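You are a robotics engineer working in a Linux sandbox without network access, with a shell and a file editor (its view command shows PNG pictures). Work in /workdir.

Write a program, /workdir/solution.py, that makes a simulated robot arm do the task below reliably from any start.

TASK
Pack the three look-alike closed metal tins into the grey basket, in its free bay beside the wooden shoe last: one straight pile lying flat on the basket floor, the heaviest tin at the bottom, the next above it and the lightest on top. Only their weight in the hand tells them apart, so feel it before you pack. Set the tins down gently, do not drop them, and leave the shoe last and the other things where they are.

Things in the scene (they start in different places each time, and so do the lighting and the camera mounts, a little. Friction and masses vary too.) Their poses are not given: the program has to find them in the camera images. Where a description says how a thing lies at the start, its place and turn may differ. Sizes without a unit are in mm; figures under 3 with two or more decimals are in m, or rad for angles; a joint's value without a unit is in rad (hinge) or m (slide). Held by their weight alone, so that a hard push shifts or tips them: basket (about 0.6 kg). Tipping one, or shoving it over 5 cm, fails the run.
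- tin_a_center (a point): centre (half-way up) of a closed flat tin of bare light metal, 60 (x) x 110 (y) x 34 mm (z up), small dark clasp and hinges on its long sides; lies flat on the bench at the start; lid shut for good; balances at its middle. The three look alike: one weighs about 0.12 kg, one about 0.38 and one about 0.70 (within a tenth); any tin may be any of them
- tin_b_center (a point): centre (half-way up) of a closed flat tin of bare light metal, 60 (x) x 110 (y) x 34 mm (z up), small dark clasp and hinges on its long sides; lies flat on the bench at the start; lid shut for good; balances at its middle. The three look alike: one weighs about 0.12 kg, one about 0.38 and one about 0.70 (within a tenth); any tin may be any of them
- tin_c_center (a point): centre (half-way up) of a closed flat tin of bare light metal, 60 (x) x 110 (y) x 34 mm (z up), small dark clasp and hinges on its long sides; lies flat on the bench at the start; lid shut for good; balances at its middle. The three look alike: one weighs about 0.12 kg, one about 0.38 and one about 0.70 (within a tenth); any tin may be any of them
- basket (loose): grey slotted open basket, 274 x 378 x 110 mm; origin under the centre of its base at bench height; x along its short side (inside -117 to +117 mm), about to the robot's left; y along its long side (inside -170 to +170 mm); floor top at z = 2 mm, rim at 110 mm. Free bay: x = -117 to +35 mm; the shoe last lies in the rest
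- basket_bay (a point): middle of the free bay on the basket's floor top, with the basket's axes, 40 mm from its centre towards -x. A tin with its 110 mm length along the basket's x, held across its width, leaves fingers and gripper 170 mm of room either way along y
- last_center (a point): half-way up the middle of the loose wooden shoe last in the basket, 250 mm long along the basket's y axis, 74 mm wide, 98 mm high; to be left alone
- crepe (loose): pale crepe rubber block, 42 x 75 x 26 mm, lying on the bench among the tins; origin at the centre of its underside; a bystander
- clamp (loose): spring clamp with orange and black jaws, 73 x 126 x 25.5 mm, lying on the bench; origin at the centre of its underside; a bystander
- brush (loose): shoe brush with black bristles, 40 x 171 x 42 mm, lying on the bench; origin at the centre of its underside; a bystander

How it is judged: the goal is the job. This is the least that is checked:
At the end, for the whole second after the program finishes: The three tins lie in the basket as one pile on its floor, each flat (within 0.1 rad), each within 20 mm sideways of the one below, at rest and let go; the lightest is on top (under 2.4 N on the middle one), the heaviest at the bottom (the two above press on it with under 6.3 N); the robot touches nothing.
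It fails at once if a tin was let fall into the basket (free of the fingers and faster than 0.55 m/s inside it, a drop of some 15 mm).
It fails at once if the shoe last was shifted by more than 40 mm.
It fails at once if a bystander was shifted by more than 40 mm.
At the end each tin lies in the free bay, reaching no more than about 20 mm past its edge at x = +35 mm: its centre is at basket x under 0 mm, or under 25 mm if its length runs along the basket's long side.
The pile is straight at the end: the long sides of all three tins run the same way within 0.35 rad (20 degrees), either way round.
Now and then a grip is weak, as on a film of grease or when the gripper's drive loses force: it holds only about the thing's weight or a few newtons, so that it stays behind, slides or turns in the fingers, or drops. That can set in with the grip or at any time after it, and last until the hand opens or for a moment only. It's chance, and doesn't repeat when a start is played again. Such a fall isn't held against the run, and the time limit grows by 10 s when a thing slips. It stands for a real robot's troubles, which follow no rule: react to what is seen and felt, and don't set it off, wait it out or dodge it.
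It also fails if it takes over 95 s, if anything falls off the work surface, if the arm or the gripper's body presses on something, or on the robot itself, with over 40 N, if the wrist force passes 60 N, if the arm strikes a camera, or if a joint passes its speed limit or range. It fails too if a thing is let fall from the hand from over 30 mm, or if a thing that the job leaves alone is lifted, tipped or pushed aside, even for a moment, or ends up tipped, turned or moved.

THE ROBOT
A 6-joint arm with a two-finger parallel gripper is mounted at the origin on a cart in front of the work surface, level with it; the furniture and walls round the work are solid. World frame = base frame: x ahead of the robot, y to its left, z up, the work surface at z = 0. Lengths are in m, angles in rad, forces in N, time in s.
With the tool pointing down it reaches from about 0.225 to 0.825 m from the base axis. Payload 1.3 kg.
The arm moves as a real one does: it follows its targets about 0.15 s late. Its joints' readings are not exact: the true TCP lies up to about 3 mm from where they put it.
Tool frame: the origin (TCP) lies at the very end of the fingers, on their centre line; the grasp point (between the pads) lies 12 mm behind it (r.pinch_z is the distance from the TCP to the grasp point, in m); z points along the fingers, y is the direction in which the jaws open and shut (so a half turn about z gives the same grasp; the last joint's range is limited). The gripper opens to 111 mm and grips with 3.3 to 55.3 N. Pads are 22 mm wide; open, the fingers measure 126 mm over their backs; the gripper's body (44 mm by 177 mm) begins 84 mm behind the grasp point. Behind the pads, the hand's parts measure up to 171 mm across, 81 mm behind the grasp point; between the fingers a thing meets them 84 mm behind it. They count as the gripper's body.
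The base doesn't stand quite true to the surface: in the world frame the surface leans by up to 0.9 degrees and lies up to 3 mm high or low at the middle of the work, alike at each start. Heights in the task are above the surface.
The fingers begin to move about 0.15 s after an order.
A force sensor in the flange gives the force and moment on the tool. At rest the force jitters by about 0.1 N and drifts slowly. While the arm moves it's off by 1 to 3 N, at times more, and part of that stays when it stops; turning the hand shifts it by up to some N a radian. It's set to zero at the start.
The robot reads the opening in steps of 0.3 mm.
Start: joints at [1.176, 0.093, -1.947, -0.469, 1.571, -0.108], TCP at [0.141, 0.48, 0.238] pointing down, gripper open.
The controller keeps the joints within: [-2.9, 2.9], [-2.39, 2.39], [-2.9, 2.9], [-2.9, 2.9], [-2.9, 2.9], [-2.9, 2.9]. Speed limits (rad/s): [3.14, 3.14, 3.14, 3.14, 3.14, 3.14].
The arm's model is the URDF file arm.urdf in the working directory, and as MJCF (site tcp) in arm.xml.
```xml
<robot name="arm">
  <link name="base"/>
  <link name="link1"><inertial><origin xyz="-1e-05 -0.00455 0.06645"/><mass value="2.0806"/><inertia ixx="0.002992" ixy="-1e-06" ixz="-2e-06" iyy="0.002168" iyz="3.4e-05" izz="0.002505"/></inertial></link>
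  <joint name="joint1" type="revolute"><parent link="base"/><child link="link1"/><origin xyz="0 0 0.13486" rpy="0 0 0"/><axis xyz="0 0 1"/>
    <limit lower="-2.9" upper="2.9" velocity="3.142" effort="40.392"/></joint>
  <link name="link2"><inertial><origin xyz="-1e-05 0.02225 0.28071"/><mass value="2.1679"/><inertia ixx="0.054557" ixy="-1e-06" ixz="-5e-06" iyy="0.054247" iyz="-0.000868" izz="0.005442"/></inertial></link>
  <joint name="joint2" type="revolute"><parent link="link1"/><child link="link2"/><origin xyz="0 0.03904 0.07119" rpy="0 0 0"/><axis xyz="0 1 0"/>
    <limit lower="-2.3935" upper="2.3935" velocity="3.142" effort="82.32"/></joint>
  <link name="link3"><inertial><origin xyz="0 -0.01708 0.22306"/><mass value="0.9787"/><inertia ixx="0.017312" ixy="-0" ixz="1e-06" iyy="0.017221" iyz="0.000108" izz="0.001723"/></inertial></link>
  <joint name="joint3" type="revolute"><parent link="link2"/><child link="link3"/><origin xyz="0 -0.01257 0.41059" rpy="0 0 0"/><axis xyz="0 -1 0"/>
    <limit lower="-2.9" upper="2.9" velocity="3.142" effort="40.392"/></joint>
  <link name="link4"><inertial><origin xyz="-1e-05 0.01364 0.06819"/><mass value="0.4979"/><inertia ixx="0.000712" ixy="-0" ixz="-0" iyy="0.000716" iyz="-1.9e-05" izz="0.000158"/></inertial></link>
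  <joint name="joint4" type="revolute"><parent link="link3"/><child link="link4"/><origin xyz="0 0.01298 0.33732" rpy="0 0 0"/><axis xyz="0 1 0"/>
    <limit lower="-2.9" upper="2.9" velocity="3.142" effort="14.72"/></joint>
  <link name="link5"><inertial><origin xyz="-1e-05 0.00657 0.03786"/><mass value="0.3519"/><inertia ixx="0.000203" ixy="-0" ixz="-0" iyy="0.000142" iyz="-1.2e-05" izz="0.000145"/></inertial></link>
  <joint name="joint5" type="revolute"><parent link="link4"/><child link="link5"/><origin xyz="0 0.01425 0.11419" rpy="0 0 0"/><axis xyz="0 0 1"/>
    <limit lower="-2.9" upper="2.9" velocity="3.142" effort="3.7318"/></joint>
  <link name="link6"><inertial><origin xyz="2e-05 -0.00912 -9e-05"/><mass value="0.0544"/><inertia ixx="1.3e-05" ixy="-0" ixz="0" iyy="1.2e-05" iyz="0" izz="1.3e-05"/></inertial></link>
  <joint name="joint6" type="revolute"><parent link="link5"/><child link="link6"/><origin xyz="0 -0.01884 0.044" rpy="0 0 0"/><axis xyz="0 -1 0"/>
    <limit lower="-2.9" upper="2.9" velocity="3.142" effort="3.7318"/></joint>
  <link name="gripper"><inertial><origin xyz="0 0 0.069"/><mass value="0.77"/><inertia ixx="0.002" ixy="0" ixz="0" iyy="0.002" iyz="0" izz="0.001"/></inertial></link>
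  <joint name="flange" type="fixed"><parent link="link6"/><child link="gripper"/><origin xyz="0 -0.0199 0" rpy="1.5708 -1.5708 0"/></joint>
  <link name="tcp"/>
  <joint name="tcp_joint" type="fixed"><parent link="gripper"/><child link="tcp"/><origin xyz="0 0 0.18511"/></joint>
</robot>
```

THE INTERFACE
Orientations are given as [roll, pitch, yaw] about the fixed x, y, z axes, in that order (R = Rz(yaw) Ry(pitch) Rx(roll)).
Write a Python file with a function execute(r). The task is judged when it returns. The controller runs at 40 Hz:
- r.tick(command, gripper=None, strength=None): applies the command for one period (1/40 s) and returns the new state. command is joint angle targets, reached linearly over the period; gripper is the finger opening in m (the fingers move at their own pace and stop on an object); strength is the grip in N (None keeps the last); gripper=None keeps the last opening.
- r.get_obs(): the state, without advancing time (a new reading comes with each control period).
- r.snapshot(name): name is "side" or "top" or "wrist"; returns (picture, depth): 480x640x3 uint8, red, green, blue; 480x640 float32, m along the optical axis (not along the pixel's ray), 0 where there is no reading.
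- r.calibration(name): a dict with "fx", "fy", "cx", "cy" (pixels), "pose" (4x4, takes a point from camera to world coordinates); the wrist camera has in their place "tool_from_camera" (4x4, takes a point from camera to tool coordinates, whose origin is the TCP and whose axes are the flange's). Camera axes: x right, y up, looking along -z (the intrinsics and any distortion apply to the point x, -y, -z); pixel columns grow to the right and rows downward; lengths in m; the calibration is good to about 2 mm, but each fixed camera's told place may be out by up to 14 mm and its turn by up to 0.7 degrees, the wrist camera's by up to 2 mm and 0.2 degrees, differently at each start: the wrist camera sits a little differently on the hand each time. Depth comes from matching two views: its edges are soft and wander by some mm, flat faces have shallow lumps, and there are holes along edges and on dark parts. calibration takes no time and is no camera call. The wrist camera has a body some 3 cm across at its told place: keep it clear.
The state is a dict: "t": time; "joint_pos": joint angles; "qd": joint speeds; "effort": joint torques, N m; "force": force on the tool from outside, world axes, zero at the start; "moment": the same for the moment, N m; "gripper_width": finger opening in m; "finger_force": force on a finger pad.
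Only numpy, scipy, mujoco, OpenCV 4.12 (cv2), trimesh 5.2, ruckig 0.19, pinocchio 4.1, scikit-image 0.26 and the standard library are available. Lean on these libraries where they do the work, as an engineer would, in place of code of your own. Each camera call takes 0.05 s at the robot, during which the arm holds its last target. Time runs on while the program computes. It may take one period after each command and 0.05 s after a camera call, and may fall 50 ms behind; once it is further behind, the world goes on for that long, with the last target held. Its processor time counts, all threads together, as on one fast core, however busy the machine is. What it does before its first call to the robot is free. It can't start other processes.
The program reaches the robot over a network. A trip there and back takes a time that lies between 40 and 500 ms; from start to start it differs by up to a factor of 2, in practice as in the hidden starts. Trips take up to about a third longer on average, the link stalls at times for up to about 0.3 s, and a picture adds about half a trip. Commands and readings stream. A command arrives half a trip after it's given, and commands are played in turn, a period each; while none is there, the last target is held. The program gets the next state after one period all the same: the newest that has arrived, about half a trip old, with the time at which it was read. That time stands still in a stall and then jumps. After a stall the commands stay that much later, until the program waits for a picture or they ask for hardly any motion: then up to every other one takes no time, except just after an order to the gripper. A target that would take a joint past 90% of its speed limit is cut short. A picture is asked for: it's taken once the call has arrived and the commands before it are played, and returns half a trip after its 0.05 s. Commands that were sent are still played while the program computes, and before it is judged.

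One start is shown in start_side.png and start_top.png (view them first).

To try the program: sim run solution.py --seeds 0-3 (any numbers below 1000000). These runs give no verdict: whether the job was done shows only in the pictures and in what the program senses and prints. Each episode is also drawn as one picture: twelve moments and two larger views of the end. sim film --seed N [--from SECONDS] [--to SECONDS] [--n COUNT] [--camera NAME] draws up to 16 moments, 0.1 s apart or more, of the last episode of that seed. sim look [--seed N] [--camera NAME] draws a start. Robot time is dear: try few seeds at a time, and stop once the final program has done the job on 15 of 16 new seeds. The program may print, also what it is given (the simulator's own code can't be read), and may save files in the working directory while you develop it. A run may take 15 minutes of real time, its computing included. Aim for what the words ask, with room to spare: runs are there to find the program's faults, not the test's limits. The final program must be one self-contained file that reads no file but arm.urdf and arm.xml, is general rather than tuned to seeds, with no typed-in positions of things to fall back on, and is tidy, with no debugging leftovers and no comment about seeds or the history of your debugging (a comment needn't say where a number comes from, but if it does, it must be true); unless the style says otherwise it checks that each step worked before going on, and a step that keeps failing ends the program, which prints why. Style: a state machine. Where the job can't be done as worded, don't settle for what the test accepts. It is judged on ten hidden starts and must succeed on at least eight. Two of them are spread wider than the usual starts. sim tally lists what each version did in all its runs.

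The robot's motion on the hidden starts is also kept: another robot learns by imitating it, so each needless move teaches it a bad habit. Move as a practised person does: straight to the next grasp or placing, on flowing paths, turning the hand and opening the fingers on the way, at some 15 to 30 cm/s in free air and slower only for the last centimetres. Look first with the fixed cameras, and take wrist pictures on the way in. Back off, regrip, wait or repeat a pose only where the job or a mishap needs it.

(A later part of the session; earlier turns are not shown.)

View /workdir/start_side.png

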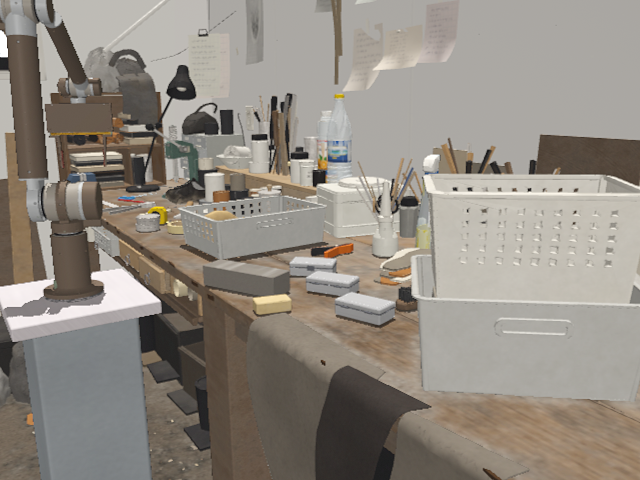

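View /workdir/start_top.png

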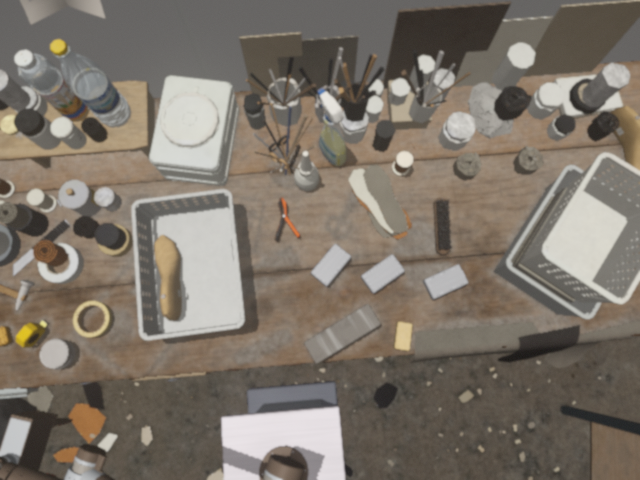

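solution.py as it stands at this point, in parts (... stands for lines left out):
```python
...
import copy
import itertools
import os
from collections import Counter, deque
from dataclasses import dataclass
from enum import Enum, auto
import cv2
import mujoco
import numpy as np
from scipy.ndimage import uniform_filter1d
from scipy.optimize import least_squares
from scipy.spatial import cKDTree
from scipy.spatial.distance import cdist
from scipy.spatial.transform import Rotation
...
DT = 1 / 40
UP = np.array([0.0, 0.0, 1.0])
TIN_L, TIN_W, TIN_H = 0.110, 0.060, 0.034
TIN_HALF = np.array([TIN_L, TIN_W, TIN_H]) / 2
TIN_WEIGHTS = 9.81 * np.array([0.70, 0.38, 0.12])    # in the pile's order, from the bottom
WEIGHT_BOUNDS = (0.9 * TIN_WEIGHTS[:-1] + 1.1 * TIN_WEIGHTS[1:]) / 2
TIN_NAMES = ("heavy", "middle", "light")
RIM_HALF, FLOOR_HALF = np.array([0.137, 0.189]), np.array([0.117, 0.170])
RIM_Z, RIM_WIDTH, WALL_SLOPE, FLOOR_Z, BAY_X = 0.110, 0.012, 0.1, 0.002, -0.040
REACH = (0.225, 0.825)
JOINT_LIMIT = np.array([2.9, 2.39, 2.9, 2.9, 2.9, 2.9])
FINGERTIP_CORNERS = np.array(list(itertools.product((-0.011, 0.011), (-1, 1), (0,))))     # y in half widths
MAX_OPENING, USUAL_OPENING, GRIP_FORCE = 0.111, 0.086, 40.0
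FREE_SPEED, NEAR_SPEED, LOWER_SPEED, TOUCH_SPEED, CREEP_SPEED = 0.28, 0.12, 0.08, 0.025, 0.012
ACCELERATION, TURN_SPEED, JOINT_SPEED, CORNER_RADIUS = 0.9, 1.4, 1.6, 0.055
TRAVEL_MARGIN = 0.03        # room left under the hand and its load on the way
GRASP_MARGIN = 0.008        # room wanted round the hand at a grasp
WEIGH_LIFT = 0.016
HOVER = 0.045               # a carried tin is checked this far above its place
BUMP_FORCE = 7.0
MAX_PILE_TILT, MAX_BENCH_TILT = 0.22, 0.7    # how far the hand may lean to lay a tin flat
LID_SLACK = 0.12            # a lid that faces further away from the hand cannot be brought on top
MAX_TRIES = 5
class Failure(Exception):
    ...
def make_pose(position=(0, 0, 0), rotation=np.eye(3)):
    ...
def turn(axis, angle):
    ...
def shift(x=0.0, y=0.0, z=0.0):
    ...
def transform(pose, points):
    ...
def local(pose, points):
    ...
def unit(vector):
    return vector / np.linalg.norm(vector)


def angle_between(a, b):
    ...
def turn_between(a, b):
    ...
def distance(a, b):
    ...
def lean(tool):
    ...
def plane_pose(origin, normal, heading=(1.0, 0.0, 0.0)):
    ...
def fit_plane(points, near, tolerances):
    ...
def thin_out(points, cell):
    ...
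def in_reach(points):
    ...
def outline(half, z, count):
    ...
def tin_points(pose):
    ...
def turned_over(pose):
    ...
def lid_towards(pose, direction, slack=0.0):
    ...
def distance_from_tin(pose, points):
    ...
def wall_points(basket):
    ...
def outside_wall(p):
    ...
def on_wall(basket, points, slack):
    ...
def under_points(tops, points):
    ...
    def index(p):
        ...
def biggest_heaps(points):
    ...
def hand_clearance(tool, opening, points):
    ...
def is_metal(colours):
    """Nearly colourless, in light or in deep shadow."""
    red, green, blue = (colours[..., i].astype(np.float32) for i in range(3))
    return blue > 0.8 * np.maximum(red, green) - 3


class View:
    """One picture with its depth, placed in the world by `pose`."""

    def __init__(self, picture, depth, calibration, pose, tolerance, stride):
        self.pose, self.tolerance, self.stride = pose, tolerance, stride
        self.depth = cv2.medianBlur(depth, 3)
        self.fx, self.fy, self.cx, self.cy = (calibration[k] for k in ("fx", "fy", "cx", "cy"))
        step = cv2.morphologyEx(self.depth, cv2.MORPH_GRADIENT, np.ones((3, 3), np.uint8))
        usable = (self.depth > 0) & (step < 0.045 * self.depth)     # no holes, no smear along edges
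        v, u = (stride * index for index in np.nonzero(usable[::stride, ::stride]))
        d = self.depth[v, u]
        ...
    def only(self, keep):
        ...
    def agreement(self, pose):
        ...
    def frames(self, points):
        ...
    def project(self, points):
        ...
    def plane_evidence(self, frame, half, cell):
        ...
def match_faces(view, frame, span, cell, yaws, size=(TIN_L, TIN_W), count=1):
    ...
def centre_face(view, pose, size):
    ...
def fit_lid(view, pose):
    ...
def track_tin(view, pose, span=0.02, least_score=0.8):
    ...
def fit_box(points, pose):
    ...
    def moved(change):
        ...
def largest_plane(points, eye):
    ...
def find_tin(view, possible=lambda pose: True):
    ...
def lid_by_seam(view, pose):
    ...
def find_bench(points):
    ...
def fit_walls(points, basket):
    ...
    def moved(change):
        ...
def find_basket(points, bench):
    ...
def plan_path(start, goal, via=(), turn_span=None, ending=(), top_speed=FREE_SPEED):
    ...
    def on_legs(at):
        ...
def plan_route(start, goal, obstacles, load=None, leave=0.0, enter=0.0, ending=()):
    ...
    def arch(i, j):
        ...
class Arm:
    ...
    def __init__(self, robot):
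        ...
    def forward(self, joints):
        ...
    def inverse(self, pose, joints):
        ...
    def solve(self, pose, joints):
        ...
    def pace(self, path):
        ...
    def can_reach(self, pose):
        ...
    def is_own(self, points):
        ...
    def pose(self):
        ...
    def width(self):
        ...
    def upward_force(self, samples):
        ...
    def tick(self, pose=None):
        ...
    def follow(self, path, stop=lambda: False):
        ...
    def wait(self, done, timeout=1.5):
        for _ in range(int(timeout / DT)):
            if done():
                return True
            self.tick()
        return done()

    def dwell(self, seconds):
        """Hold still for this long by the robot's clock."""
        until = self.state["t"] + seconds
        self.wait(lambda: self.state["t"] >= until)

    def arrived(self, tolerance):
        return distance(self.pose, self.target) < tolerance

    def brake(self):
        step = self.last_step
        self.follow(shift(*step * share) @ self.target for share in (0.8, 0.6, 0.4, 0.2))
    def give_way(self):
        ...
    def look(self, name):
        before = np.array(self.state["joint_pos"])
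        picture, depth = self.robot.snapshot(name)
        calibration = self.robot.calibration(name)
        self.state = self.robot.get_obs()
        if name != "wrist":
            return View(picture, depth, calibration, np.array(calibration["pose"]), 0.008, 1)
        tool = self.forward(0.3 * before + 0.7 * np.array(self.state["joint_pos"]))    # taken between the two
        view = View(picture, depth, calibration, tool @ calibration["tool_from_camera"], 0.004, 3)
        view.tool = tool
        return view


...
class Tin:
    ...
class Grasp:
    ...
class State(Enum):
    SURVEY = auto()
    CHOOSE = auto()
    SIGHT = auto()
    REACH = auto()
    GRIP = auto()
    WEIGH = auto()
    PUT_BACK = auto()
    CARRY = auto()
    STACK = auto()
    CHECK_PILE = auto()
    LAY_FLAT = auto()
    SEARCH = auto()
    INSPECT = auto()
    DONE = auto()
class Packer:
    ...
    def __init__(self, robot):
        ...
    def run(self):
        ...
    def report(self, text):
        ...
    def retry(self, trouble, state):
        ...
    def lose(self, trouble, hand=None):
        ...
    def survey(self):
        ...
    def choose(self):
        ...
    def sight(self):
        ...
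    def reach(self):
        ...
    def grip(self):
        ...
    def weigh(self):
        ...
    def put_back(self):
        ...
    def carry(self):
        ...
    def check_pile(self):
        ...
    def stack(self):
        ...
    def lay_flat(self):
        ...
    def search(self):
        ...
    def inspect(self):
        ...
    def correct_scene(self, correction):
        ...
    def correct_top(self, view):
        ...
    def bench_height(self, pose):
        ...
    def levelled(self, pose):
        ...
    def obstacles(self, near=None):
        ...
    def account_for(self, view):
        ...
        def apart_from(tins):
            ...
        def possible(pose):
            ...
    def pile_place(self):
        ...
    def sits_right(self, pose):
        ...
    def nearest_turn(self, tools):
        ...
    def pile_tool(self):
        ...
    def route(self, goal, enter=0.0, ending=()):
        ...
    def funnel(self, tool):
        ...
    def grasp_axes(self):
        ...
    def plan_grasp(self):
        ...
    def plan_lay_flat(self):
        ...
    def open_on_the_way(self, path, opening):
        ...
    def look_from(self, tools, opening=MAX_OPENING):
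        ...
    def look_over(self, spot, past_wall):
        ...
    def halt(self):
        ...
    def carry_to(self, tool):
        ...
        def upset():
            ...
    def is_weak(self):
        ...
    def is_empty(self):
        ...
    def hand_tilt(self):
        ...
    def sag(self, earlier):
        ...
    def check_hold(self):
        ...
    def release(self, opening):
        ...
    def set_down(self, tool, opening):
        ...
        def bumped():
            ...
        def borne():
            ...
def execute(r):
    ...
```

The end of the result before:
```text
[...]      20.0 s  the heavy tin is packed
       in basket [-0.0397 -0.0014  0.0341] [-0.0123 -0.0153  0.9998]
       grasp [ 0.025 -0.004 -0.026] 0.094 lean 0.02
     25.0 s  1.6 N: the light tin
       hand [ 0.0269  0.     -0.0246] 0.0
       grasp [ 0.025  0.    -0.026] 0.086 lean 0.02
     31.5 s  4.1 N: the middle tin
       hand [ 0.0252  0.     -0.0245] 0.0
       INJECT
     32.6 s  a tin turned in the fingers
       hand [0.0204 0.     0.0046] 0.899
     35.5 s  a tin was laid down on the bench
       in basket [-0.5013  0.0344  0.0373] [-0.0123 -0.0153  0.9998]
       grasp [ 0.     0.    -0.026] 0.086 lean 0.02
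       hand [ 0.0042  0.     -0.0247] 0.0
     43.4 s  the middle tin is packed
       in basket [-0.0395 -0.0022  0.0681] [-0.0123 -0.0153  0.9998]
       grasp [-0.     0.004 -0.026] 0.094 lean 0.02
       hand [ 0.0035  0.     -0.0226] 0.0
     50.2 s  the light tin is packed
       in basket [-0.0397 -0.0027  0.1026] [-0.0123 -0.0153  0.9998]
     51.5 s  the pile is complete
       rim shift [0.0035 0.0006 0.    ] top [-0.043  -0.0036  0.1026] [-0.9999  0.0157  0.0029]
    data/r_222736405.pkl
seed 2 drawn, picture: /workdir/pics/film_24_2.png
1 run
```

```bash
cd /workdir; awk 'length>120{print FILENAME": "FNR": "length}' solution.py; python3 -m pyflakes solution.py 2>&1 | head; sed -n '/^# -* the job/,$p' solution.py
```

```bash
cd /workdir; python3 pl.py 222736571:22:54
```

View /workdir/m.png

```text
solution.py: 997: 137
solution.py: 1029: 122
solution.py: 1108: 123
solution.py: 1190: 127
solution.py: 1221: 124
# ---------------------------------------------------------------- the job

@dataclass(eq=False)
class Tin:
    pose: np.ndarray
    home: np.ndarray            # where it first lay: a known free place on the bench
    seen_close: bool = False    # its pose comes from the wrist camera or from the hand
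    level: int = None           # its place in the pile, once weighed


@dataclass
class Grasp:
    tool: np.ndarray
    opening: float
    span: float                 # the tin's size between the pads


class State(Enum):
    SURVEY = auto()
    CHOOSE = auto()
    SIGHT = auto()
    REACH = auto()
    GRIP = auto()
    WEIGH = auto()
    PUT_BACK = auto()
    CARRY = auto()
    STACK = auto()
    CHECK_PILE = auto()
    LAY_FLAT = auto()
    SEARCH = auto()
    INSPECT = auto()
    DONE = auto()


class Packer:
    """The state machine: each state is a method of the same name that returns the next state."""

    def __init__(self, robot):
        self.arm = Arm(robot)
        self.bench = self.basket = self.clutter = None
        self.top_corrected = False
        self.tins, self.pile = [], []
        self.tin = self.grasp = None
        self.in_hand = None     # the held tin's pose in the tool frame
        self.tare = 0.0
        self.mishaps = Counter()

    def run(self):
        state = State.SURVEY
        while state is not State.DONE:
            state = getattr(self, state.name.lower())()

    def report(self, text):
        print(f"{self.arm.state['t']:5.1f} s  {text}")

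    def retry(self, trouble, state):
        """Note a step that went wrong and go on to `state`, unless it keeps going wrong."""
        self.mishaps[trouble] += 1
        if self.mishaps[trouble] >= MAX_TRIES:
            raise Failure(f"{trouble}, {MAX_TRIES} times")
        self.report(trouble)
        return state

    def lose(self, trouble, hand=None):
        """The tin at hand is astray, below `hand` if that is given. What is found will be weighed anew."""
        if hand is not None:
            self.tin.pose = self.bench @ shift(*local(self.bench, hand[:3, 3])[:2], TIN_H)
        for tin in self.tins:      # it may have struck those near it
            tin.seen_close &= distance(tin.pose, self.tin.pose) > 0.2
        self.tin.level = None
        return self.retry(trouble, State.SEARCH)

    # ------------------------------------------------------------ states

    def survey(self):
        view = self.arm.look("top")
        self.bench = find_bench(view.points)
        self.basket = find_basket(view.points, self.bench)
        lids = self.bench @ shift(REACH[1] / 2, 0, TIN_H)
        matches = match_faces(view, lids, 0.65, 0.004, np.radians(np.arange(0, 180, 10)), count=6)
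        poses = [pose for score, pose in matches if score > 0.65 and in_reach(pose[:3, 3])][:3]
        if self.basket is None or len(poses) < 3:
            return self.retry("the top camera does not show the basket and three tins", State.SURVEY)
        self.tins = [Tin(pose, pose) for pose in poses]
        points = view.points[(local(self.bench, view.points)[:, 2] > 0.012)
                             & (np.hypot(view.points[:, 0], view.points[:, 1]) < REACH[1] + 0.2)]
        points = thin_out(points, 0.004)
        known = self.arm.is_own(points) | on_wall(self.basket, points, 0.018)
        for pose in poses:
            known |= distance_from_tin(pose, points) < 0.009
        self.clutter = points[~known]
        self.correct_scene(shift(z=TIN_H - np.mean([pose[2, 3] for pose in poses])))      # the bench is near z = 0
        return State.CHOOSE

    def choose(self):
        """The tin that is next in the pile if it is known, otherwise the nearest one not yet weighed."""
        if len(self.pile) == len(self.tins):
            return State.INSPECT
        due = [tin for tin in self.tins if tin.level == len(self.pile)]
        unweighed = [tin for tin in self.tins if tin.level is None]
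        self.tin = min(due or unweighed, key=lambda tin: distance(tin.pose, self.arm.target))
        return State.REACH if self.tin.seen_close else State.SIGHT

    def sight(self):
        """Take a wrist picture on the way in, and fix every tin that it shows."""
        height, opening = (0.09, USUAL_OPENING) if self.top_corrected else (0.13, MAX_OPENING)
        above = [self.tin.pose @ shift(z=height) @ turn("z", yaw) @ turn("x", np.pi) for yaw in (0, np.pi)]
        view = self.look_from(above, opening)
        if not self.top_corrected and not self.correct_top(view):
            return self.retry("the wrist camera does not show the first tin", State.SIGHT)
        for tin in self.tins:
            if not tin.seen_close and tin not in self.pile:
                pose = track_tin(view, tin.pose, least_score=0.8 if tin is self.tin else 0.93)
                if pose is not None:
                    tin.pose, tin.seen_close = self.levelled(pose), True
        return State.REACH if self.tin.seen_close else self.lose("a tin is not where it was")

    def reach(self):
        arm = self.arm
        self.grasp = self.plan_grasp()
        beside = np.linalg.norm((self.grasp.tool - arm.target)[:2, 3]) < 0.04 and lean(self.grasp.tool) < 0.1 \
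            and np.linalg.norm(turn_between(arm.target, self.grasp.tool)) < 0.15
        ending = ((0.03, NEAR_SPEED),)
        if beside:
            path = plan_path(arm.target, self.grasp.tool, self.funnel(self.grasp.tool), ending=ending)
        else:
            path = self.route(self.grasp.tool, enter=0.08, ending=ending)
        last_part = len(path) - sum(1 for _ in itertools.takewhile(
            lambda pose: distance(pose, self.grasp.tool) < 0.06, reversed(path)))
        self.open_on_the_way(path[:last_part], self.grasp.opening)
        free = arm.upward_force(8)
        if not arm.follow(path[last_part:], lambda: arm.upward_force(2) > free + BUMP_FORCE):
            arm.give_way()
            return self.retry("the hand met something on its way down", State.SEARCH)
        return State.GRIP

    def grip(self):
        arm, span = self.arm, self.grasp.span
        arm.wait(lambda: arm.arrived(0.012))
        arm.opening = span - 0.014
        arm.wait(lambda: arm.width < span + 0.003 and not self.is_weak() or self.is_empty(), 1.2)
        untouched = [r["force"][2] for r in arm.readings if r["gripper_width"] > span + 0.003 and r["finger_force"] < 1]
        self.tare = np.median(untouched[-10:]) if untouched else arm.upward_force(6)
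        if abs(arm.width - span) > 0.005:
            return self.retry("the fingers did not close on the tin", State.SEARCH)
        if self.is_weak():
            self.release(self.grasp.opening)
            return self.retry("the grip is weak", State.GRIP)
        self.in_hand = lid_towards(np.linalg.inv(self.grasp.tool) @ self.tin.pose, -UP, LID_SLACK)
        self.in_hand[1, 3] -= (self.in_hand @ shift(z=-TIN_H / 2))[1, 3]      # the jaws centre it
        if self.hand_tilt() > MAX_PILE_TILT:
            return State.LAY_FLAT
        return State.WEIGH if self.tin.level is None else State.CARRY

    def weigh(self):
        arm = self.arm
        arm.follow(plan_path(arm.target, shift(z=WEIGH_LIFT) @ arm.target))
        arm.wait(lambda: arm.arrived(0.005))
        arm.dwell(0.3)
        weight = self.tare - arm.upward_force(8)
        held_at = self.in_hand
        if not self.check_hold():
            return self.lose("a tin slipped out of the fingers")
        if self.sag(held_at) > WEIGH_LIFT / 3 or self.is_weak():
            return self.retry("a tin slid in the fingers", State.PUT_BACK)
        level = int(np.sum(weight < WEIGHT_BOUNDS))
        rivals = [tin for tin in self.tins if tin.level == level]
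        if rivals or np.abs(weight - WEIGHT_BOUNDS).min() < 0.3:
            for tin in rivals:
                tin.level = level if tin in self.pile else None
            return self.retry("a weight does not fit", State.PUT_BACK)
        self.tin.level = level
        self.report(f"{weight:.1f} N: the {TIN_NAMES[level]} tin")
        return State.CARRY if level == len(self.pile) else State.PUT_BACK

    def put_back(self):
        in_basket = outside_wall(local(self.basket, self.tin.pose[None, :3, 3]))[0] < 0
        if self.hand_tilt() > MAX_PILE_TILT or in_basket and self.tin.level is not None:
            return State.LAY_FLAT
        held = self.arm.target @ self.in_hand
        place = plane_pose(held[:3, 3], self.tin.pose[:3, 2], held[:3, 0])
        place = place @ shift(z=local(place, self.tin.pose[:3, 3])[2])
        if local(place, tin_points(held))[:, 2].min() < 0.003 - TIN_H and self.hand_tilt() < 0.05:
            self.release(self.grasp.opening)      # it has stayed on the bench
        else:
            trouble = self.set_down(place @ np.linalg.inv(self.in_hand), self.grasp.opening)
            if trouble:
                return trouble
        self.tin.pose = place
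        return State.CHOOSE

    def carry(self):
        if self.pile and not self.pile[-1].seen_close:
            return State.CHECK_PILE
        return self.carry_to(shift(z=HOVER) @ self.pile_tool()) or State.STACK

    def check_pile(self):
        """After a fall near the pile, look past the held tin to see that the top one still lies right."""
        aside = self.basket[:3, 1] * np.sign(local(self.basket, self.arm.target[:3, 3])[1] + 1e-9)
        trouble = self.carry_to(shift(*(0.09 * aside + 0.1 * UP)) @ self.pile_tool())
        if trouble:
            return trouble
        self.arm.wait(lambda: self.arm.arrived(0.003))
        top = self.pile.pop()
        pose = track_tin(self.arm.look("wrist"), top.pose, span=0.03, least_score=0.65)
        if pose is None or not self.sits_right(self.levelled(pose)):
            return self.retry("the pile has been knocked", State.LAY_FLAT)
        top.pose, top.seen_close = self.levelled(pose), True
        self.pile.append(top)
        return State.CARRY

    def stack(self):
        trouble = self.set_down(self.pile_tool(), USUAL_OPENING)
        if trouble:
            return trouble
        if not self.sits_right(self.tin.pose):
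            return self.retry("a tin came to rest off its place", State.SEARCH)
        self.pile.append(self.tin)
        self.report(f"the {TIN_NAMES[self.tin.level]} tin is packed")
        return State.CHOOSE

    def lay_flat(self):
        """Lay the held tin on a free place on the bench, to take it again properly."""
        tool, opening = self.plan_lay_flat()
        if not self.arm.follow(self.route(shift(z=HOVER) @ tool, enter=0.03), self.is_empty):
            hand = self.arm.pose
            self.halt()
            return self.lose("a tin slipped out of the fingers", hand)
        return self.set_down(tool, opening) or self.retry("a tin was laid down on the bench", State.SEARCH)

    def search(self):
        """Look for the tin at hand where it should be, then wherever something unknown shows."""
        self.arm.opening, self.in_hand = max(self.arm.opening, USUAL_OPENING), None
        leads = self.account_for(self.look_over(self.tin.pose[:2, 3], past_wall=False))
        leads += [self.tin.pose[:2, 3], (self.basket @ shift(BAY_X))[:2, 3], self.tin.home[:2, 3]]
        visited = []
        while not self.tin.seen_close:
            leads = [p for p in leads if in_reach(p) and all(np.linalg.norm(p - q) > 0.03 for q in visited)]
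            if not leads or len(visited) == MAX_TRIES:
                raise Failure("a tin is lost and not to be seen")
            visited.append(leads[0])
            leads = self.account_for(self.look_over(leads[0], past_wall=True)) + leads
        if self.sits_right(self.tin.pose) and all(t.level != len(self.pile) for t in self.tins if t is not self.tin):
            self.tin.level = len(self.pile)     # no other is ever carried into the basket
            self.pile.append(self.tin)
            self.report(f"the {TIN_NAMES[self.tin.level]} tin lies right on the pile")
            return State.CHOOSE
        knocked = any(t.level == len(self.pile) for t in self.tins if t is not self.tin)
        return State.CHOOSE if knocked else State.REACH

    def inspect(self):
        """Draw back, and see that the top tin lies flat and straight at the top of the pile."""
        self.tin = self.pile.pop()
        above = self.arm.target.copy()
        above[2, 3] = max(above[2, 3], self.tin.pose[2, 3] + 0.08)
        pose = track_tin(self.look_from([above], self.arm.opening), self.tin.pose)
        if pose is None or not self.sits_right(pose):
            return self.retry("the top tin does not lie right", State.SEARCH)
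        self.report("the pile is complete")
        return State.DONE

    # ------------------------------------------------------------ the scene

    def correct_scene(self, correction):
        self.bench, self.basket = correction @ self.bench, correction @ self.basket
        self.clutter = transform(correction, self.clutter)
        for tin in self.tins:
            tin.pose, tin.home = correction @ tin.pose, correction @ tin.home

    def correct_top(self, view):
        """Move all that the top camera saw so that it agrees with a wrist picture of a tin."""
        bench, told = find_bench(view.points), self.tin.pose
        on_bench = bench @ shift(*local(bench, told[:3, 3])[:2], TIN_H)
        pose = track_tin(view, plane_pose(on_bench[:3, 3], bench[:3, 2], told[:3, 0]), span=0.045)
        if pose is not None:
            self.correct_scene(plane_pose(pose[:3, 3], bench[:3, 2], told[:3, 0]) @ np.linalg.inv(told))
            self.top_corrected = True
        return self.top_corrected

    def bench_height(self, pose):
        return pose[2, 3] - local(self.bench, pose[:3, 3])[2]

    def levelled(self, pose):
        """A lid that leans no more than the camera's error is taken as level."""
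        normal = self.bench[:3, 2]
        return plane_pose(pose[:3, 3], normal, pose[:3, 0]) if angle_between(pose[:3, 2], normal) < 0.04 else pose

    def obstacles(self, near=None):
        """All but the tin at hand, as points; only those round a pose if `near` is given."""
        points = np.vstack([self.clutter, wall_points(self.basket)]
                           + [tin_points(tin.pose) for tin in self.tins if tin is not self.tin])
        if near is None:
            return points
        reach = np.hypot(*(points - near[:3, 3])[:, :2].T)
        return points[reach < 0.12 + np.maximum(points[:, 2], 0) * (lean(near @ turn("x", np.pi)) > 0.1)]

    def account_for(self, view):
        """Match the tins to what a wrist picture shows; returns the places of what is left over."""
        def apart_from(tins):
            return np.all([distance_from_tin(tin.pose, view.points) > 0.005 for tin in tins] + [novel], axis=0)

        def possible(pose):
            return view.frames(tin_points(pose)) and local(self.bench, tin_points(pose))[:, 2].min() > -0.007

        self.basket = fit_walls(view.points, self.basket)
        novel = ((local(self.bench, view.points)[:, 2] > 0.008) & (local(view.tool, view.points)[:, 2] > 0.02)
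                 & ~on_wall(self.basket, view.points, 0.006) & ~under_points(self.clutter, view.points))
        others = [tin for tin in self.tins if tin is not self.tin and tin not in self.pile[:-1]]
        for tin in others:
            pose = track_tin(view, tin.pose, span=0.012, least_score=0.9)
            if pose is not None and distance(pose, tin.pose) < 0.008:
                tin.pose, tin.seen_close = self.levelled(pose), True
        self.tin.seen_close = False
        while not self.tin.seen_close:
            placed = [tin for tin in self.tins if tin.seen_close or tin in self.pile or tin in others and view.agreement(tin.pose) > 0.4]
            pose = find_tin(view.only(apart_from(placed)), possible)
            if pose is None:
                break
            nudged = [tin for tin in others if tin not in placed and distance(pose, tin.pose) < 0.035
                      and abs(pose[2, 3] - tin.pose[2, 3]) < TIN_H / 2]
            tin = nudged[0] if nudged else self.tin
            if nudged and distance(pose, tin.pose) > 0.008:
                tin.level = None
            tin.pose, tin.seen_close = self.levelled(pose), True
        return biggest_heaps(view.points[apart_from([tin for tin in self.tins if tin is not self.tin]) & view.metal])

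    def pile_place(self):
        """Where the next tin's lid belongs."""
        below = self.pile[-1].pose if self.pile else self.basket @ shift(BAY_X, 0, FLOOR_Z)
        return plane_pose(below[:3, 3], self.bench[:3, 2], below[:3, 0]) @ shift(z=TIN_H)

    def sits_right(self, pose):
        error = np.linalg.inv(self.pile_place()) @ pose
        leeway, twist = ((0.010, 0.010, 0.009), 0.12) if self.pile else ((0.014, 0.05, 0.009), 0.2)
        return (np.abs(error[:3, 3]) < leeway).all() and error[2, 2] > np.cos(0.06) and abs(error[0, 0]) > np.cos(twist)

    # ------------------------------------------------------------ planning

    def nearest_turn(self, tools):
        """Of some tool poses, the one in reach that takes the least turn of the hand."""
        for tool in sorted(tools, key=lambda t: np.linalg.norm(turn_between(self.arm.target, t))):
            if self.arm.can_reach(tool):
                return tool
        raise Failure(f"the arm cannot reach {tools[0][:3, 3].round(3)}")

    def pile_tool(self):
        return self.nearest_turn([self.pile_place() @ turn("z", yaw) @ np.linalg.inv(self.in_hand) for yaw in (0, np.pi)])

    def route(self, goal, enter=0.0, ending=()):
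        start, obstacles = self.arm.target, self.obstacles()
        if self.in_hand is None:
            obstacles = np.vstack([obstacles, tin_points(self.tin.pose)])
        leave = float(np.clip(self.bench_height(start) + 0.09 - start[2, 3], 0, None))
        if self.in_hand is not None or any(distance_from_tin(t.pose, start[None, :3, 3])[0] < 0.01 for t in self.tins):
            leave = max(leave, 0.06)
        load = None if self.in_hand is None else tin_points(self.in_hand)
        return self.arm.pace(plan_route(start, goal, obstacles, load, leave, enter, ending))

    def funnel(self, tool):
        """A corner that has the hand lined up before its fingertips pass the lid."""
        rise = self.arm.target[2, 3] - tool[2, 3]
        return [tool[:3, 3] + UP * max(0.07, rise - 0.05)] if rise > 0.08 else []

    def grasp_axes(self):
        """(cost, tool pose at the tin's middle, span) for the directions from which it can be taken."""
        centre = self.tin.pose @ shift(z=-TIN_H / 2)
        _, width, normal = centre[:3, :3].T
        for jaws, span in ((width, TIN_W), (normal, TIN_H)):
            if abs(jaws[2]) > 0.72:
                continue
            down = unit(jaws * jaws[2] - UP)
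            directions = [-normal] if span == TIN_W and normal[2] > np.cos(0.6) else []
            if normal[2] < np.cos(0.1):
                directions += [down * np.cos(a) + np.cross(jaws, down) * np.sin(a) for a in np.linspace(-0.6, 0.6, 7)]
            for direction, flip in itertools.product(directions, (1, -1)):
                axes = plane_pose(centre[:3, 3], direction, np.cross(flip * jaws, direction))
                askew = np.arccos(min(abs(direction @ normal), 1))      # to be undone on the bench
                cost = (0.0006 * np.linalg.norm(turn_between(self.arm.target, axes)) + 0.004 * askew
                        + 0.002 * (askew > MAX_PILE_TILT - 0.03) + 0.003 * lean(axes) * (span == TIN_H)
                        + 0.005 * (direction @ normal > LID_SLACK))
                if self.arm.can_reach(axes):
                    yield cost, axes, span

    def plan_grasp(self):
        """The most natural grasp that leaves room round the hand; costs are in metres of lost room."""
        options = []
        for base, axes, span in self.grasp_axes():
            depths = (0.009, 0.002, -0.005) if span == TIN_W else (-0.012,)
            for depth, along, aside, gap in itertools.product(
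                    depths, (0, 0.008, -0.008, 0.016, -0.016), (0, 0.004, -0.004, 0.01, -0.01, 0.016, -0.016),
                    (0.013, 0.008, 0.005, 0.003)):
                cost = base + 0.1 * (depths[0] - depth) + 0.15 * (abs(along) + abs(aside)) + 0.03 * (0.013 - gap)
                if span + 2 * (gap + abs(aside)) <= MAX_OPENING:
                    options.append((cost, axes, span, depth, along, aside, gap))
        obstacles = self.obstacles(self.tin.pose)
        best_cost, best, best_room = np.inf, None, 0.0
        for cost, axes, span, depth, along, aside, gap in sorted(options, key=lambda option: option[0]):
            if cost + max(GRASP_MARGIN - gap, 0) >= best_cost:
                continue
            tool = shift(*self.tin.pose[:3, 0] * along) @ axes @ shift(0, aside, depth)
            opening = span + 2 * (gap + abs(aside))
            tips = local(self.bench, transform(tool, FINGERTIP_CORNERS * (1, opening / 2 + 0.008, 1)))[:, 2].min()
            room = min(hand_clearance(tool, opening, obstacles), gap, tips + 0.002, GRASP_MARGIN)
            if cost + GRASP_MARGIN - room < best_cost:
                best_cost, best, best_room = cost + GRASP_MARGIN - room, Grasp(tool, opening, span), room
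        if best is None or best_room < -0.004:
            raise Failure("a tin lies where the fingers cannot get at it")
        return best

    def plan_lay_flat(self):
        """The tool pose and opening that lay the held tin as flat as can be on a free place."""
        opening = self.grasp.span + (0.024 if self.grasp.span == TIN_W else 0.05)
        options = []
        for tin, yaw in itertools.product(self.tins, np.arange(8) * np.pi / 4):
            place = tin.home @ turn("z", yaw)
            tool = place @ np.linalg.inv(self.in_hand)
            excess = max(lean(tool) - MAX_BENCH_TILT, 0)
            back = Rotation.from_rotvec(unit(np.cross(tool[:3, 2], -UP)) * excess).as_matrix()
            tool = make_pose(place[:3, 3], back) @ shift(*-place[:3, 3]) @ tool
            tool = shift(z=-local(self.bench, tin_points(tool @ self.in_hand))[:, 2].min()) @ tool
            if self.arm.can_reach(tool) and self.arm.can_reach(shift(z=0.15) @ tool):
                obstacles = self.obstacles()
                obstacles = obstacles[np.hypot(*(obstacles - place[:3, 3])[:, :2].T) < 0.3]
                beside = (np.abs(local(place, obstacles)[:, :2]) - TIN_HALF[:2]).max(axis=1).min(initial=1.0)
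                room = min(hand_clearance(tool, opening, obstacles), beside, 0.025)
                cost = 0.02 * distance(tool, self.arm.target) + 0.003 * np.linalg.norm(turn_between(self.arm.target, tool))
                if room > 0.002:
                    options.append((cost - room, tool))
        if not options:
            raise Failure("there is no free place to lay a tin down")
        return min(options, key=lambda option: option[0])[1], opening

    # ------------------------------------------------------------ the hand

    def open_on_the_way(self, path, opening):
        """Follow a path, and set the fingers once they have left what they stood beside."""
        start = self.arm.target
        for pose in path:
            if distance(pose, start) > 0.045:
                self.arm.opening = opening
            self.arm.tick(pose)
        self.arm.opening = opening

    def look_from(self, tools, opening=MAX_OPENING):
        goal = self.nearest_turn(tools)
        if distance(goal, self.arm.target) > 0.001:
            self.open_on_the_way(self.route(goal), opening)
        self.arm.wait(lambda: self.arm.arrived(0.003) and self.arm.width > opening - 0.01)
        return self.arm.look("wrist")

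    def look_over(self, spot, past_wall):
        """A wrist picture from high over a spot; if asked, from where the basket's wall does not hide it."""
        spot = np.append(spot, self.bench_height(shift(*spot)))
        p = local(self.basket, spot)
        gap, side = outside_wall(p[None])[0], np.argmax(np.abs(p[:2]) - FLOOR_HALF)
        away = self.basket[:3, side] * np.sign(p[side] * gap) * (past_wall and abs(gap) < 0.08)
        above = plane_pose(spot + 0.2 * UP + 0.04 * away, -UP, self.arm.target[:3, 0])
        tools = [above @ turn("z", yaw) @ shift(x=-0.05) for yaw in np.radians([0, 45, -45, 90, -90, 135, -135])]
        return self.look_from([tool for tool in tools if tool[:3, 0] @ away > -0.3])

    def halt(self):
        """Break off a move with a tin; if it has fallen, keep the fingers from coming down on it."""
        if self.is_empty():
            self.arm.opening = USUAL_OPENING
        self.arm.brake()

    def carry_to(self, tool):
        """Carry the held tin and check how it sits on arrival; returns a state only on trouble."""
        faltered = False

        def upset():
            """The tin is gone, or the grip has come back after faltering and may now hold it askew."""
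            nonlocal faltered
            faltered |= self.is_weak()
            return self.is_empty() or faltered and not self.is_weak()

        there = self.arm.follow(self.route(tool), upset)
        gone, hand = self.is_empty(), self.arm.pose
        if not there:
            self.halt()
        if gone or not self.check_hold():
            return self.lose("a tin slipped out of the fingers", hand)
        if self.hand_tilt() > MAX_PILE_TILT:
            return self.retry("a tin turned in the fingers", State.LAY_FLAT)
        return None if there else self.retry("the grip faltered", State.CARRY)

    def is_weak(self):
        return self.arm.state["finger_force"] < 0.5 * GRIP_FORCE

    def is_empty(self):
        return self.arm.width < self.grasp.span - 0.005

    def hand_tilt(self):
        """How far the hand must lean for the held tin to lie flat."""
        return angle_between(self.in_hand[:3, 2], -UP)

    def sag(self, earlier):
        """How much further out of the fingers the held tin reaches than it did."""
        return tin_points(self.in_hand)[:, 2].max() - tin_points(earlier)[:, 2].max()

    def check_hold(self):
        """See how the tin sits in the fingers; False if it is gone."""
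        view = self.arm.look("wrist")
        if self.is_empty():
            return False
        pose = track_tin(view, view.tool @ self.in_hand, least_score=0.7)
        if pose is None:
            pose = find_tin(view.only((np.abs(local(view.tool, view.points)) < (0.075, TIN_W / 2 + 0.002, 0.075)).all(axis=1)))
        if pose is not None:
            seen = lid_towards(np.linalg.inv(view.tool) @ pose, -UP)
            pitch = np.arctan2(seen[0, 2], -seen[2, 2])      # the pads leave it no other way to turn
            pitch = pitch if abs(pitch) > 0.03 else 0.0
            self.in_hand = shift(seen[0, 3], 0, seen[2, 3]) @ turn("y", -pitch) @ turn("x", np.pi)
        return True

    def release(self, opening):
        self.arm.opening = opening
        if not self.arm.wait(lambda: self.arm.width > self.grasp.span + 0.004):
            raise Failure("the fingers do not open")
        self.in_hand = None

    def set_down(self, tool, opening):
        """Lower the held tin until its weight is borne and let go; returns a state only on trouble."""
        arm = self.arm
        weight = max(self.tare - arm.upward_force(6), 0) if self.tin.level is None else TIN_WEIGHTS[self.tin.level]
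        loaded = np.median([reading["force"][2] for reading in list(arm.readings)[-16:]])

        def bumped():
            return arm.upward_force(2) > loaded + weight + BUMP_FORCE / 2 or self.is_empty()

        def borne():
            near = arm.pose[2, 3] < tool[2, 3] + 0.008
            return near and arm.upward_force(2) > loaded + 0.4 * weight + 1.0 or bumped()

        path = plan_path(arm.target, shift(z=-0.0015) @ tool, ending=((0.005, TOUCH_SPEED),), top_speed=LOWER_SPEED)
        touched = not arm.follow(path, bumped)
        if not touched:
            arm.wait(lambda: borne() or arm.arrived(0.001), 0.7)
            touched = borne() or not arm.follow(plan_path(arm.target, shift(z=-0.014) @ tool, top_speed=CREEP_SPEED), borne)
        gone = self.is_empty()
        if gone or touched:
            arm.opening = opening
        if bumped():
            arm.give_way()
        if gone:
            return self.lose("a tin slipped out of the fingers", arm.pose)
        if not touched:
            return self.retry("nothing bears the tin at its place", State.LAY_FLAT)
        self.tin.pose = self.levelled(arm.pose @ self.in_hand)
        self.release(opening)
        return None


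def execute(r):
    try:
        Packer(r).run()
    except Failure as failure:
        print(f"Stopped: {failure}.")
```

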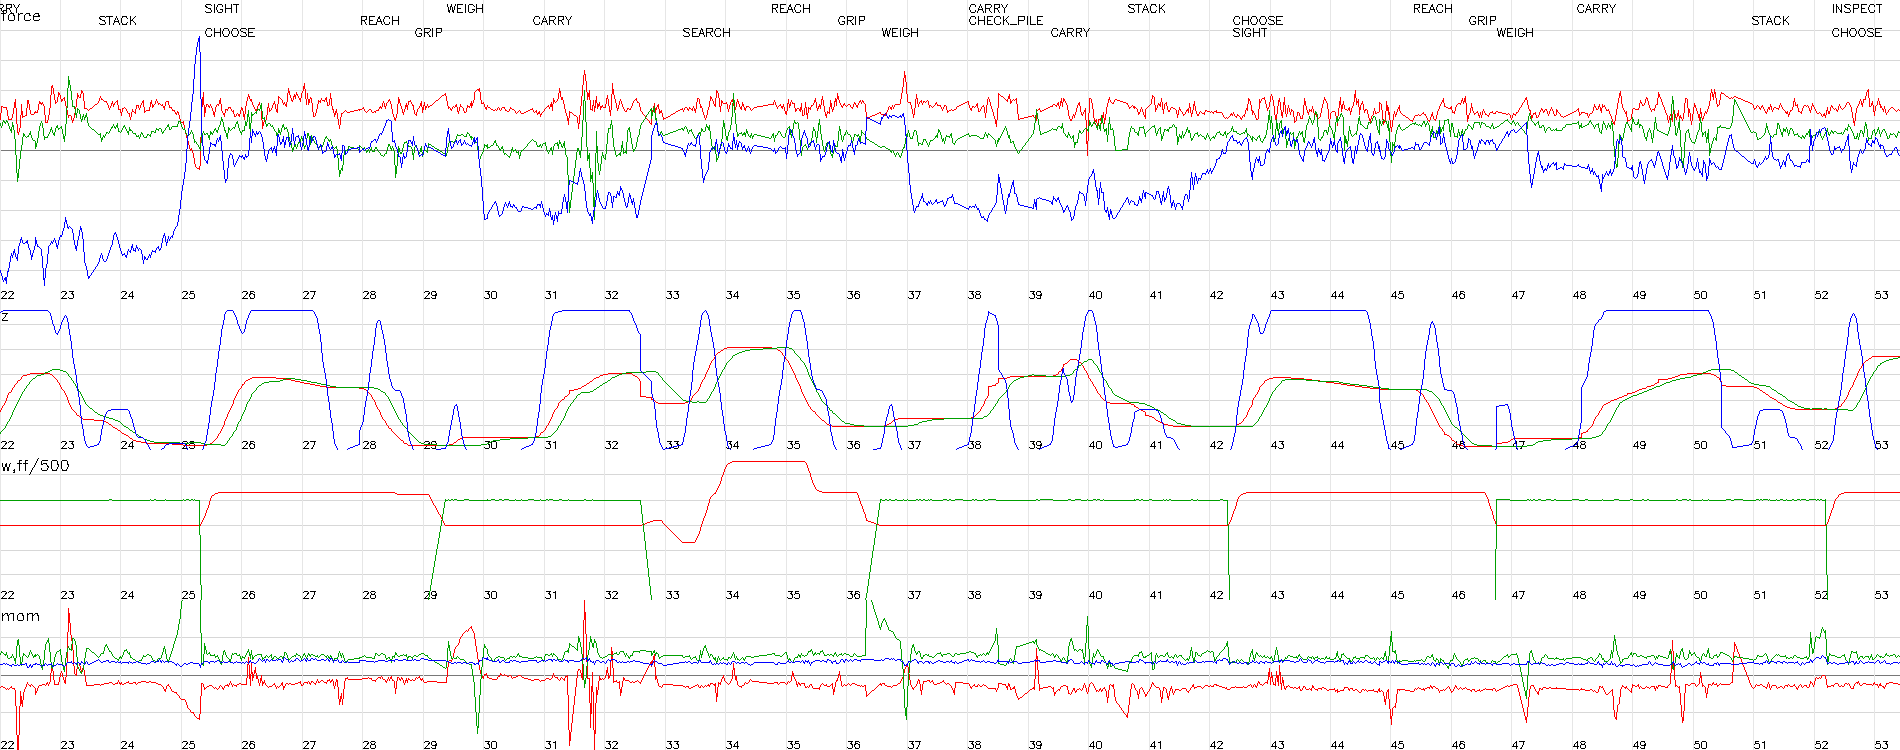

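```bash
cd /workdir; python3 - <<'E'
s=open('solution.py').read()
def rep(a,b):
    global s
    assert s.count(a)==1,(s.count(a),a)
    s=s.replace(a,b)
def span(a,b,new):
    global s
    assert s.count(a)==1,a
    i=s.index(a);j=s.index(b,i)
    s=s[:i]+new+s[j:]
span("    def dwell(self","    def arrived",'''    def gather(self, count):
        """Hold still until this many new readings have come."""
        since = self.state["t"]
        if not self.wait(lambda: sum(reading["t"] > since for reading in self.readings) >= count, 4.0):
            raise Failure("the robot's readings have stopped coming")

''')
rep("arm.dwell(0.3)","arm.gather(12)")
rep("return vector / np.linalg.norm(vector)","return vector / max(np.linalg.norm(vector), 1e-12)")
rep('''    """One picture with its depth, placed in the world by `pose`."""

    def __init__(self, picture, depth, calibration, pose, tolerance, stride):
        self.pose, self.tolerance, self.stride = pose, tolerance, stride
''','''    """One picture with its depth, placed in the world; `tool` is the hand's pose for a wrist picture."""

    def __init__(self, picture, depth, calibration, tool=None):
        self.tool = tool
        self.pose = pose = np.array(calibration["pose"]) if tool is None else tool @ calibration["tool_from_camera"]
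        self.tolerance, stride = (0.008, 1) if tool is None else (0.004, 3)     # depth error; pixels per point
        self.stride = stride
''')
span('''        if name != "wrist":''',"\n\n# -------",'''        joints = 0.3 * before + 0.7 * np.array(self.state["joint_pos"])     # it was taken between the two readings
        return View(picture, depth, calibration, self.forward(joints) if name == "wrist" else None)
''')
span("        beside = np.linalg.norm((self.grasp.tool","            arm.give_way()",'''        tool, ending = self.grasp.tool, ((0.03, NEAR_SPEED),)
        lined_up = (np.linalg.norm((tool - arm.target)[:2, 3]) < 0.04 and lean(tool) < 0.1
                    and np.linalg.norm(turn_between(arm.target, tool)) < 0.15)
        if lined_up:
            path = plan_path(arm.target, tool, self.funnel(tool), ending=ending)
        else:
            path = self.route(tool, enter=0.08, ending=ending)
        last_part = max((i for i, pose in enumerate(path) if distance(pose, tool) > 0.06), default=0)
        self.open_on_the_way(path[:last_part], self.grasp.opening)
        free = arm.upward_force(8)
        if not arm.follow(path[last_part:], lambda: arm.upward_force(2) > free + BUMP_FORCE):
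''')
span("        leave = float(np.clip","        load = None",'''        beside_tin = any(distance_from_tin(tin.pose, start[None, :3, 3])[0] < 0.01 for tin in self.tins)
        leave = max(self.bench_height(start) + 0.09 - start[2, 3], 0.06 if beside_tin else 0.0)
''')
rep("    def route(self, goal, enter=0.0, ending=()):\n",'    def route(self, goal, enter=0.0, ending=()):\n        """A path from the present target, clear of all that is known."""\n')
rep('''            placed = [tin for tin in self.tins if tin.seen_close or tin in self.pile or tin in others and view.agreement(tin.pose) > 0.4]
''','''            placed = [tin for tin in self.tins if tin.seen_close or tin in self.pile
                      or tin in others and view.agreement(tin.pose) > 0.4]
''')
rep('''        return self.nearest_turn([self.pile_place() @ turn("z", yaw) @ np.linalg.inv(self.in_hand) for yaw in (0, np.pi)])''','''        """The tool pose that puts the held tin on the pile."""
        place, tool_from_tin = self.pile_place(), np.linalg.inv(self.in_hand)
        return self.nearest_turn([place @ turn("z", yaw) @ tool_from_tin for yaw in (0, np.pi)])''')
rep('''                cost = 0.02 * distance(tool, self.arm.target) + 0.003 * np.linalg.norm(turn_between(self.arm.target, tool))
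''','''                cost = (0.02 * distance(tool, self.arm.target)
                        + 0.003 * np.linalg.norm(turn_between(self.arm.target, tool)))
''')
rep('''            pose = find_tin(view.only((np.abs(local(view.tool, view.points)) < (0.075, TIN_W / 2 + 0.002, 0.075)).all(axis=1)))
        if pose is not None:
''','''            between = (np.abs(local(view.tool, view.points)) < (0.075, TIN_W / 2 + 0.002, 0.075)).all(axis=1)
            pose = find_tin(view.only(between))
        if pose is not None and self.grasp.span == TIN_W:
''')
rep('''        return points[reach < 0.12 + np.maximum(points[:, 2], 0) * (lean(near @ turn("x", np.pi)) > 0.1)]''','''        upright = near[2, 2] > np.cos(0.1)      # otherwise the hand may lean, and reach further the higher up
        return points[reach < 0.12 + (0 if upright else points[:, 2])]''')
rep("self.grasp.opening)\n            if trouble:","self.grasp.opening, State.PUT_BACK)\n            if trouble:")
rep("self.set_down(self.pile_tool(), USUAL_OPENING)","self.set_down(self.pile_tool(), USUAL_OPENING, State.STACK)")
rep('''        return self.set_down(tool, opening) or self.retry(''','''        trouble = self.set_down(tool, opening, State.LAY_FLAT)
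        return trouble or self.retry(''')
rep('''    def set_down(self, tool, opening):
        """Lower the held tin until its weight is borne and let go; returns a state only on trouble."""''','''    def set_down(self, tool, opening, again):
        """Lower the held tin until its weight is borne and let go; returns a state only on trouble."""''')
span("        def borne():","\n\ndef execute",'''        def is_low():
            return arm.pose[2, 3] < tool[2, 3] + 0.008

        def borne():
            return is_low() and arm.upward_force(2) > loaded + 0.4 * weight + 1.0 or bumped()

        path = plan_path(arm.target, shift(z=-0.0015) @ tool, ending=((0.005, TOUCH_SPEED),), top_speed=LOWER_SPEED)
        touched = not arm.follow(path, bumped) or arm.wait(lambda: borne() or arm.arrived(0.001), 0.7) and borne()
        if not touched:
            touched = not arm.follow(plan_path(arm.target, shift(z=-0.014) @ tool, top_speed=CREEP_SPEED), borne)
        if not touched:
            return self.retry("nothing bears the tin at its place", State.LAY_FLAT)
        gone, low, pose = self.is_empty(), is_low(), arm.pose
        if gone or low:
            arm.opening = opening
        if bumped():
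            arm.give_way()
        if gone or not low and not self.check_hold():
            return self.lose("a tin slipped out of the fingers", pose)
        if not low:
            return self.retry("the tin touched down early", again)
        self.tin.pose = self.levelled(pose @ self.in_hand)
        self.release(opening)
        return None
''')
rep('''    def sits_right(self, pose):
''','''    def sits_right(self, pose):
        """Whether a tin lies flat and straight at the pile's next place."""
''')
rep('''    def stack(self):
''','''    def stack(self):
        if self.hand_tilt() > MAX_PILE_TILT:
            return self.retry("a tin turned in the fingers", State.LAY_FLAT)
''')
open('solution.py','w').write(s)
E
wc -l solution.py; grep -E "^(def|class) |^    def " solution.py | sort | uniq -d; awk 'length>120{print FNR": "length}' solution.py; sed -n 1,60p solution.py; sim run solution.py --seeds 100-103
```

```text
1252 solution.py
    def __init__(self, robot):
    def moved(change):
"""Weigh three look-alike tins in the hand and pile them in the basket, heaviest first.

The top camera finds the tins, the basket and the clutter; the first wrist picture corrects its
placement. Each tin is lifted a little and weighed. If it is the next one for the pile it is
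carried there, otherwise it is put back until its turn. A tin that slips is looked for, laid
flat if need be, and picked up again.

Poses are 4x4 matrices in the base frame. A tin's frame has its origin in the middle of the lid,
x along its length and z out of the lid. The basket's frame is the task's.
"""
import copy
import itertools
import os
from collections import Counter, deque
from dataclasses import dataclass
from enum import Enum, auto

import cv2
import mujoco
import numpy as np
from scipy.ndimage import uniform_filter1d
from scipy.optimize import least_squares
from scipy.spatial import cKDTree
from scipy.spatial.distance import cdist
from scipy.spatial.transform import Rotation

cv2.setNumThreads(1)

DT = 1 / 40
UP = np.array([0.0, 0.0, 1.0])

TIN_L, TIN_W, TIN_H = 0.110, 0.060, 0.034
TIN_HALF = np.array([TIN_L, TIN_W, TIN_H]) / 2
TIN_WEIGHTS = 9.81 * np.array([0.70, 0.38, 0.12])    # in the pile's order, from the bottom
WEIGHT_BOUNDS = (0.9 * TIN_WEIGHTS[:-1] + 1.1 * TIN_WEIGHTS[1:]) / 2
TIN_NAMES = ("heavy", "middle", "light")
RIM_HALF, FLOOR_HALF = np.array([0.137, 0.189]), np.array([0.117, 0.170])
RIM_Z, RIM_WIDTH, WALL_SLOPE, FLOOR_Z, BAY_X = 0.110, 0.012, 0.1, 0.002, -0.040

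REACH = (0.225, 0.825)
JOINT_LIMIT = np.array([2.9, 2.39, 2.9, 2.9, 2.9, 2.9])
FINGERTIP_CORNERS = np.array(list(itertools.product((-0.011, 0.011), (-1, 1), (0,))))     # y in half widths
MAX_OPENING, USUAL_OPENING, GRIP_FORCE = 0.111, 0.086, 40.0

FREE_SPEED, NEAR_SPEED, LOWER_SPEED, TOUCH_SPEED, CREEP_SPEED = 0.28, 0.12, 0.08, 0.025, 0.012
ACCELERATION, TURN_SPEED, JOINT_SPEED, CORNER_RADIUS = 0.9, 1.4, 1.6, 0.055
TRAVEL_MARGIN = 0.03        # room left under the hand and its load on the way
GRASP_MARGIN = 0.008        # room wanted round the hand at a grasp
WEIGH_LIFT = 0.016
HOVER = 0.045               # a carried tin is checked this far above its place
BUMP_FORCE = 7.0
MAX_PILE_TILT, MAX_BENCH_TILT = 0.22, 0.7    # how far the hand may lean to lay a tin flat
LID_SLACK = 0.12            # a lid that faces further away from the hand cannot be brought on top
MAX_TRIES = 5


class Failure(Exception):
    """A step that cannot be made to work; the message says why."""


seed 100: ran (41.67 s, 0.56 s of it while the program computed)
  peaks (forces smoothed over 0.04 s; joint_speed as a share of its limit): {'wrist_N': 8.52, 'joint_speed': 0.36}
  printed:
      6.6 s  7.2 N: the heavy tin
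     10.6 s  the heavy tin is packed
     15.5 s  1.6 N: the light tin
     21.1 s  4.2 N: the middle tin
     25.3 s  the middle tin is packed
     28.8 s  a tin slipped out of the fingers
     33.0 s  a tin slid in the fingers
     35.3 s  1.7 N: the light tin
     39.0 s  the light tin is packed
     40.3 s  the pile is complete
seed 101: ran (33.8 s, 0.43 s of it while the program computed)
  peaks (forces smoothed over 0.04 s; joint_speed as a share of its limit): {'wrist_N': 8.02, 'joint_speed': 0.3}
  printed:
      6.9 s  6.7 N: the heavy tin
     11.2 s  the heavy tin is packed
     16.6 s  4.4 N: the middle tin
     20.5 s  the middle tin is packed
     26.1 s  1.4 N: the light tin
     31.0 s  the light tin is packed
     32.5 s  the pile is complete
seed 102: ran (39.89 s, 0.42 s of it while the program computed)
  peaks (forces smoothed over 0.04 s; joint_speed as a share of its limit): {'wrist_N': 8.89, 'joint_speed': 0.4}
  printed:
      6.4 s  1.7 N: the light tin
     12.5 s  4.6 N: the middle tin
     18.8 s  7.2 N: the heavy tin
     24.0 s  the heavy tin is packed
     31.2 s  the middle tin is packed
     37.2 s  the light tin is packed
     38.5 s  the pile is complete
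seed 103: ran (40.12 s, 0.52 s of it while the program computed)
  peaks (forces smoothed over 0.04 s; joint_speed as a share of its limit): {'wrist_N': 8.06, 'joint_speed': 0.38}
  printed:
      6.5 s  a tin slid in the fingers
      8.6 s  a tin slid in the fingers
     11.0 s  7.1 N: the heavy tin
     15.1 s  the heavy tin is packed
     20.4 s  1.6 N: the light tin
     26.2 s  4.2 N: the middle tin
     30.9 s  the middle tin is packed
     37.5 s  the light tin is packed
     38.8 s  the pile is complete
seed 100 drawn, picture: /workdir/pics/film_28_100.png
seed 101 drawn, picture: /workdir/pics/film_28_101.png
seed 102 drawn, picture: /workdir/pics/film_28_102.png
seed 103 drawn, picture: /workdir/pics/film_28_103.png
4 run
```

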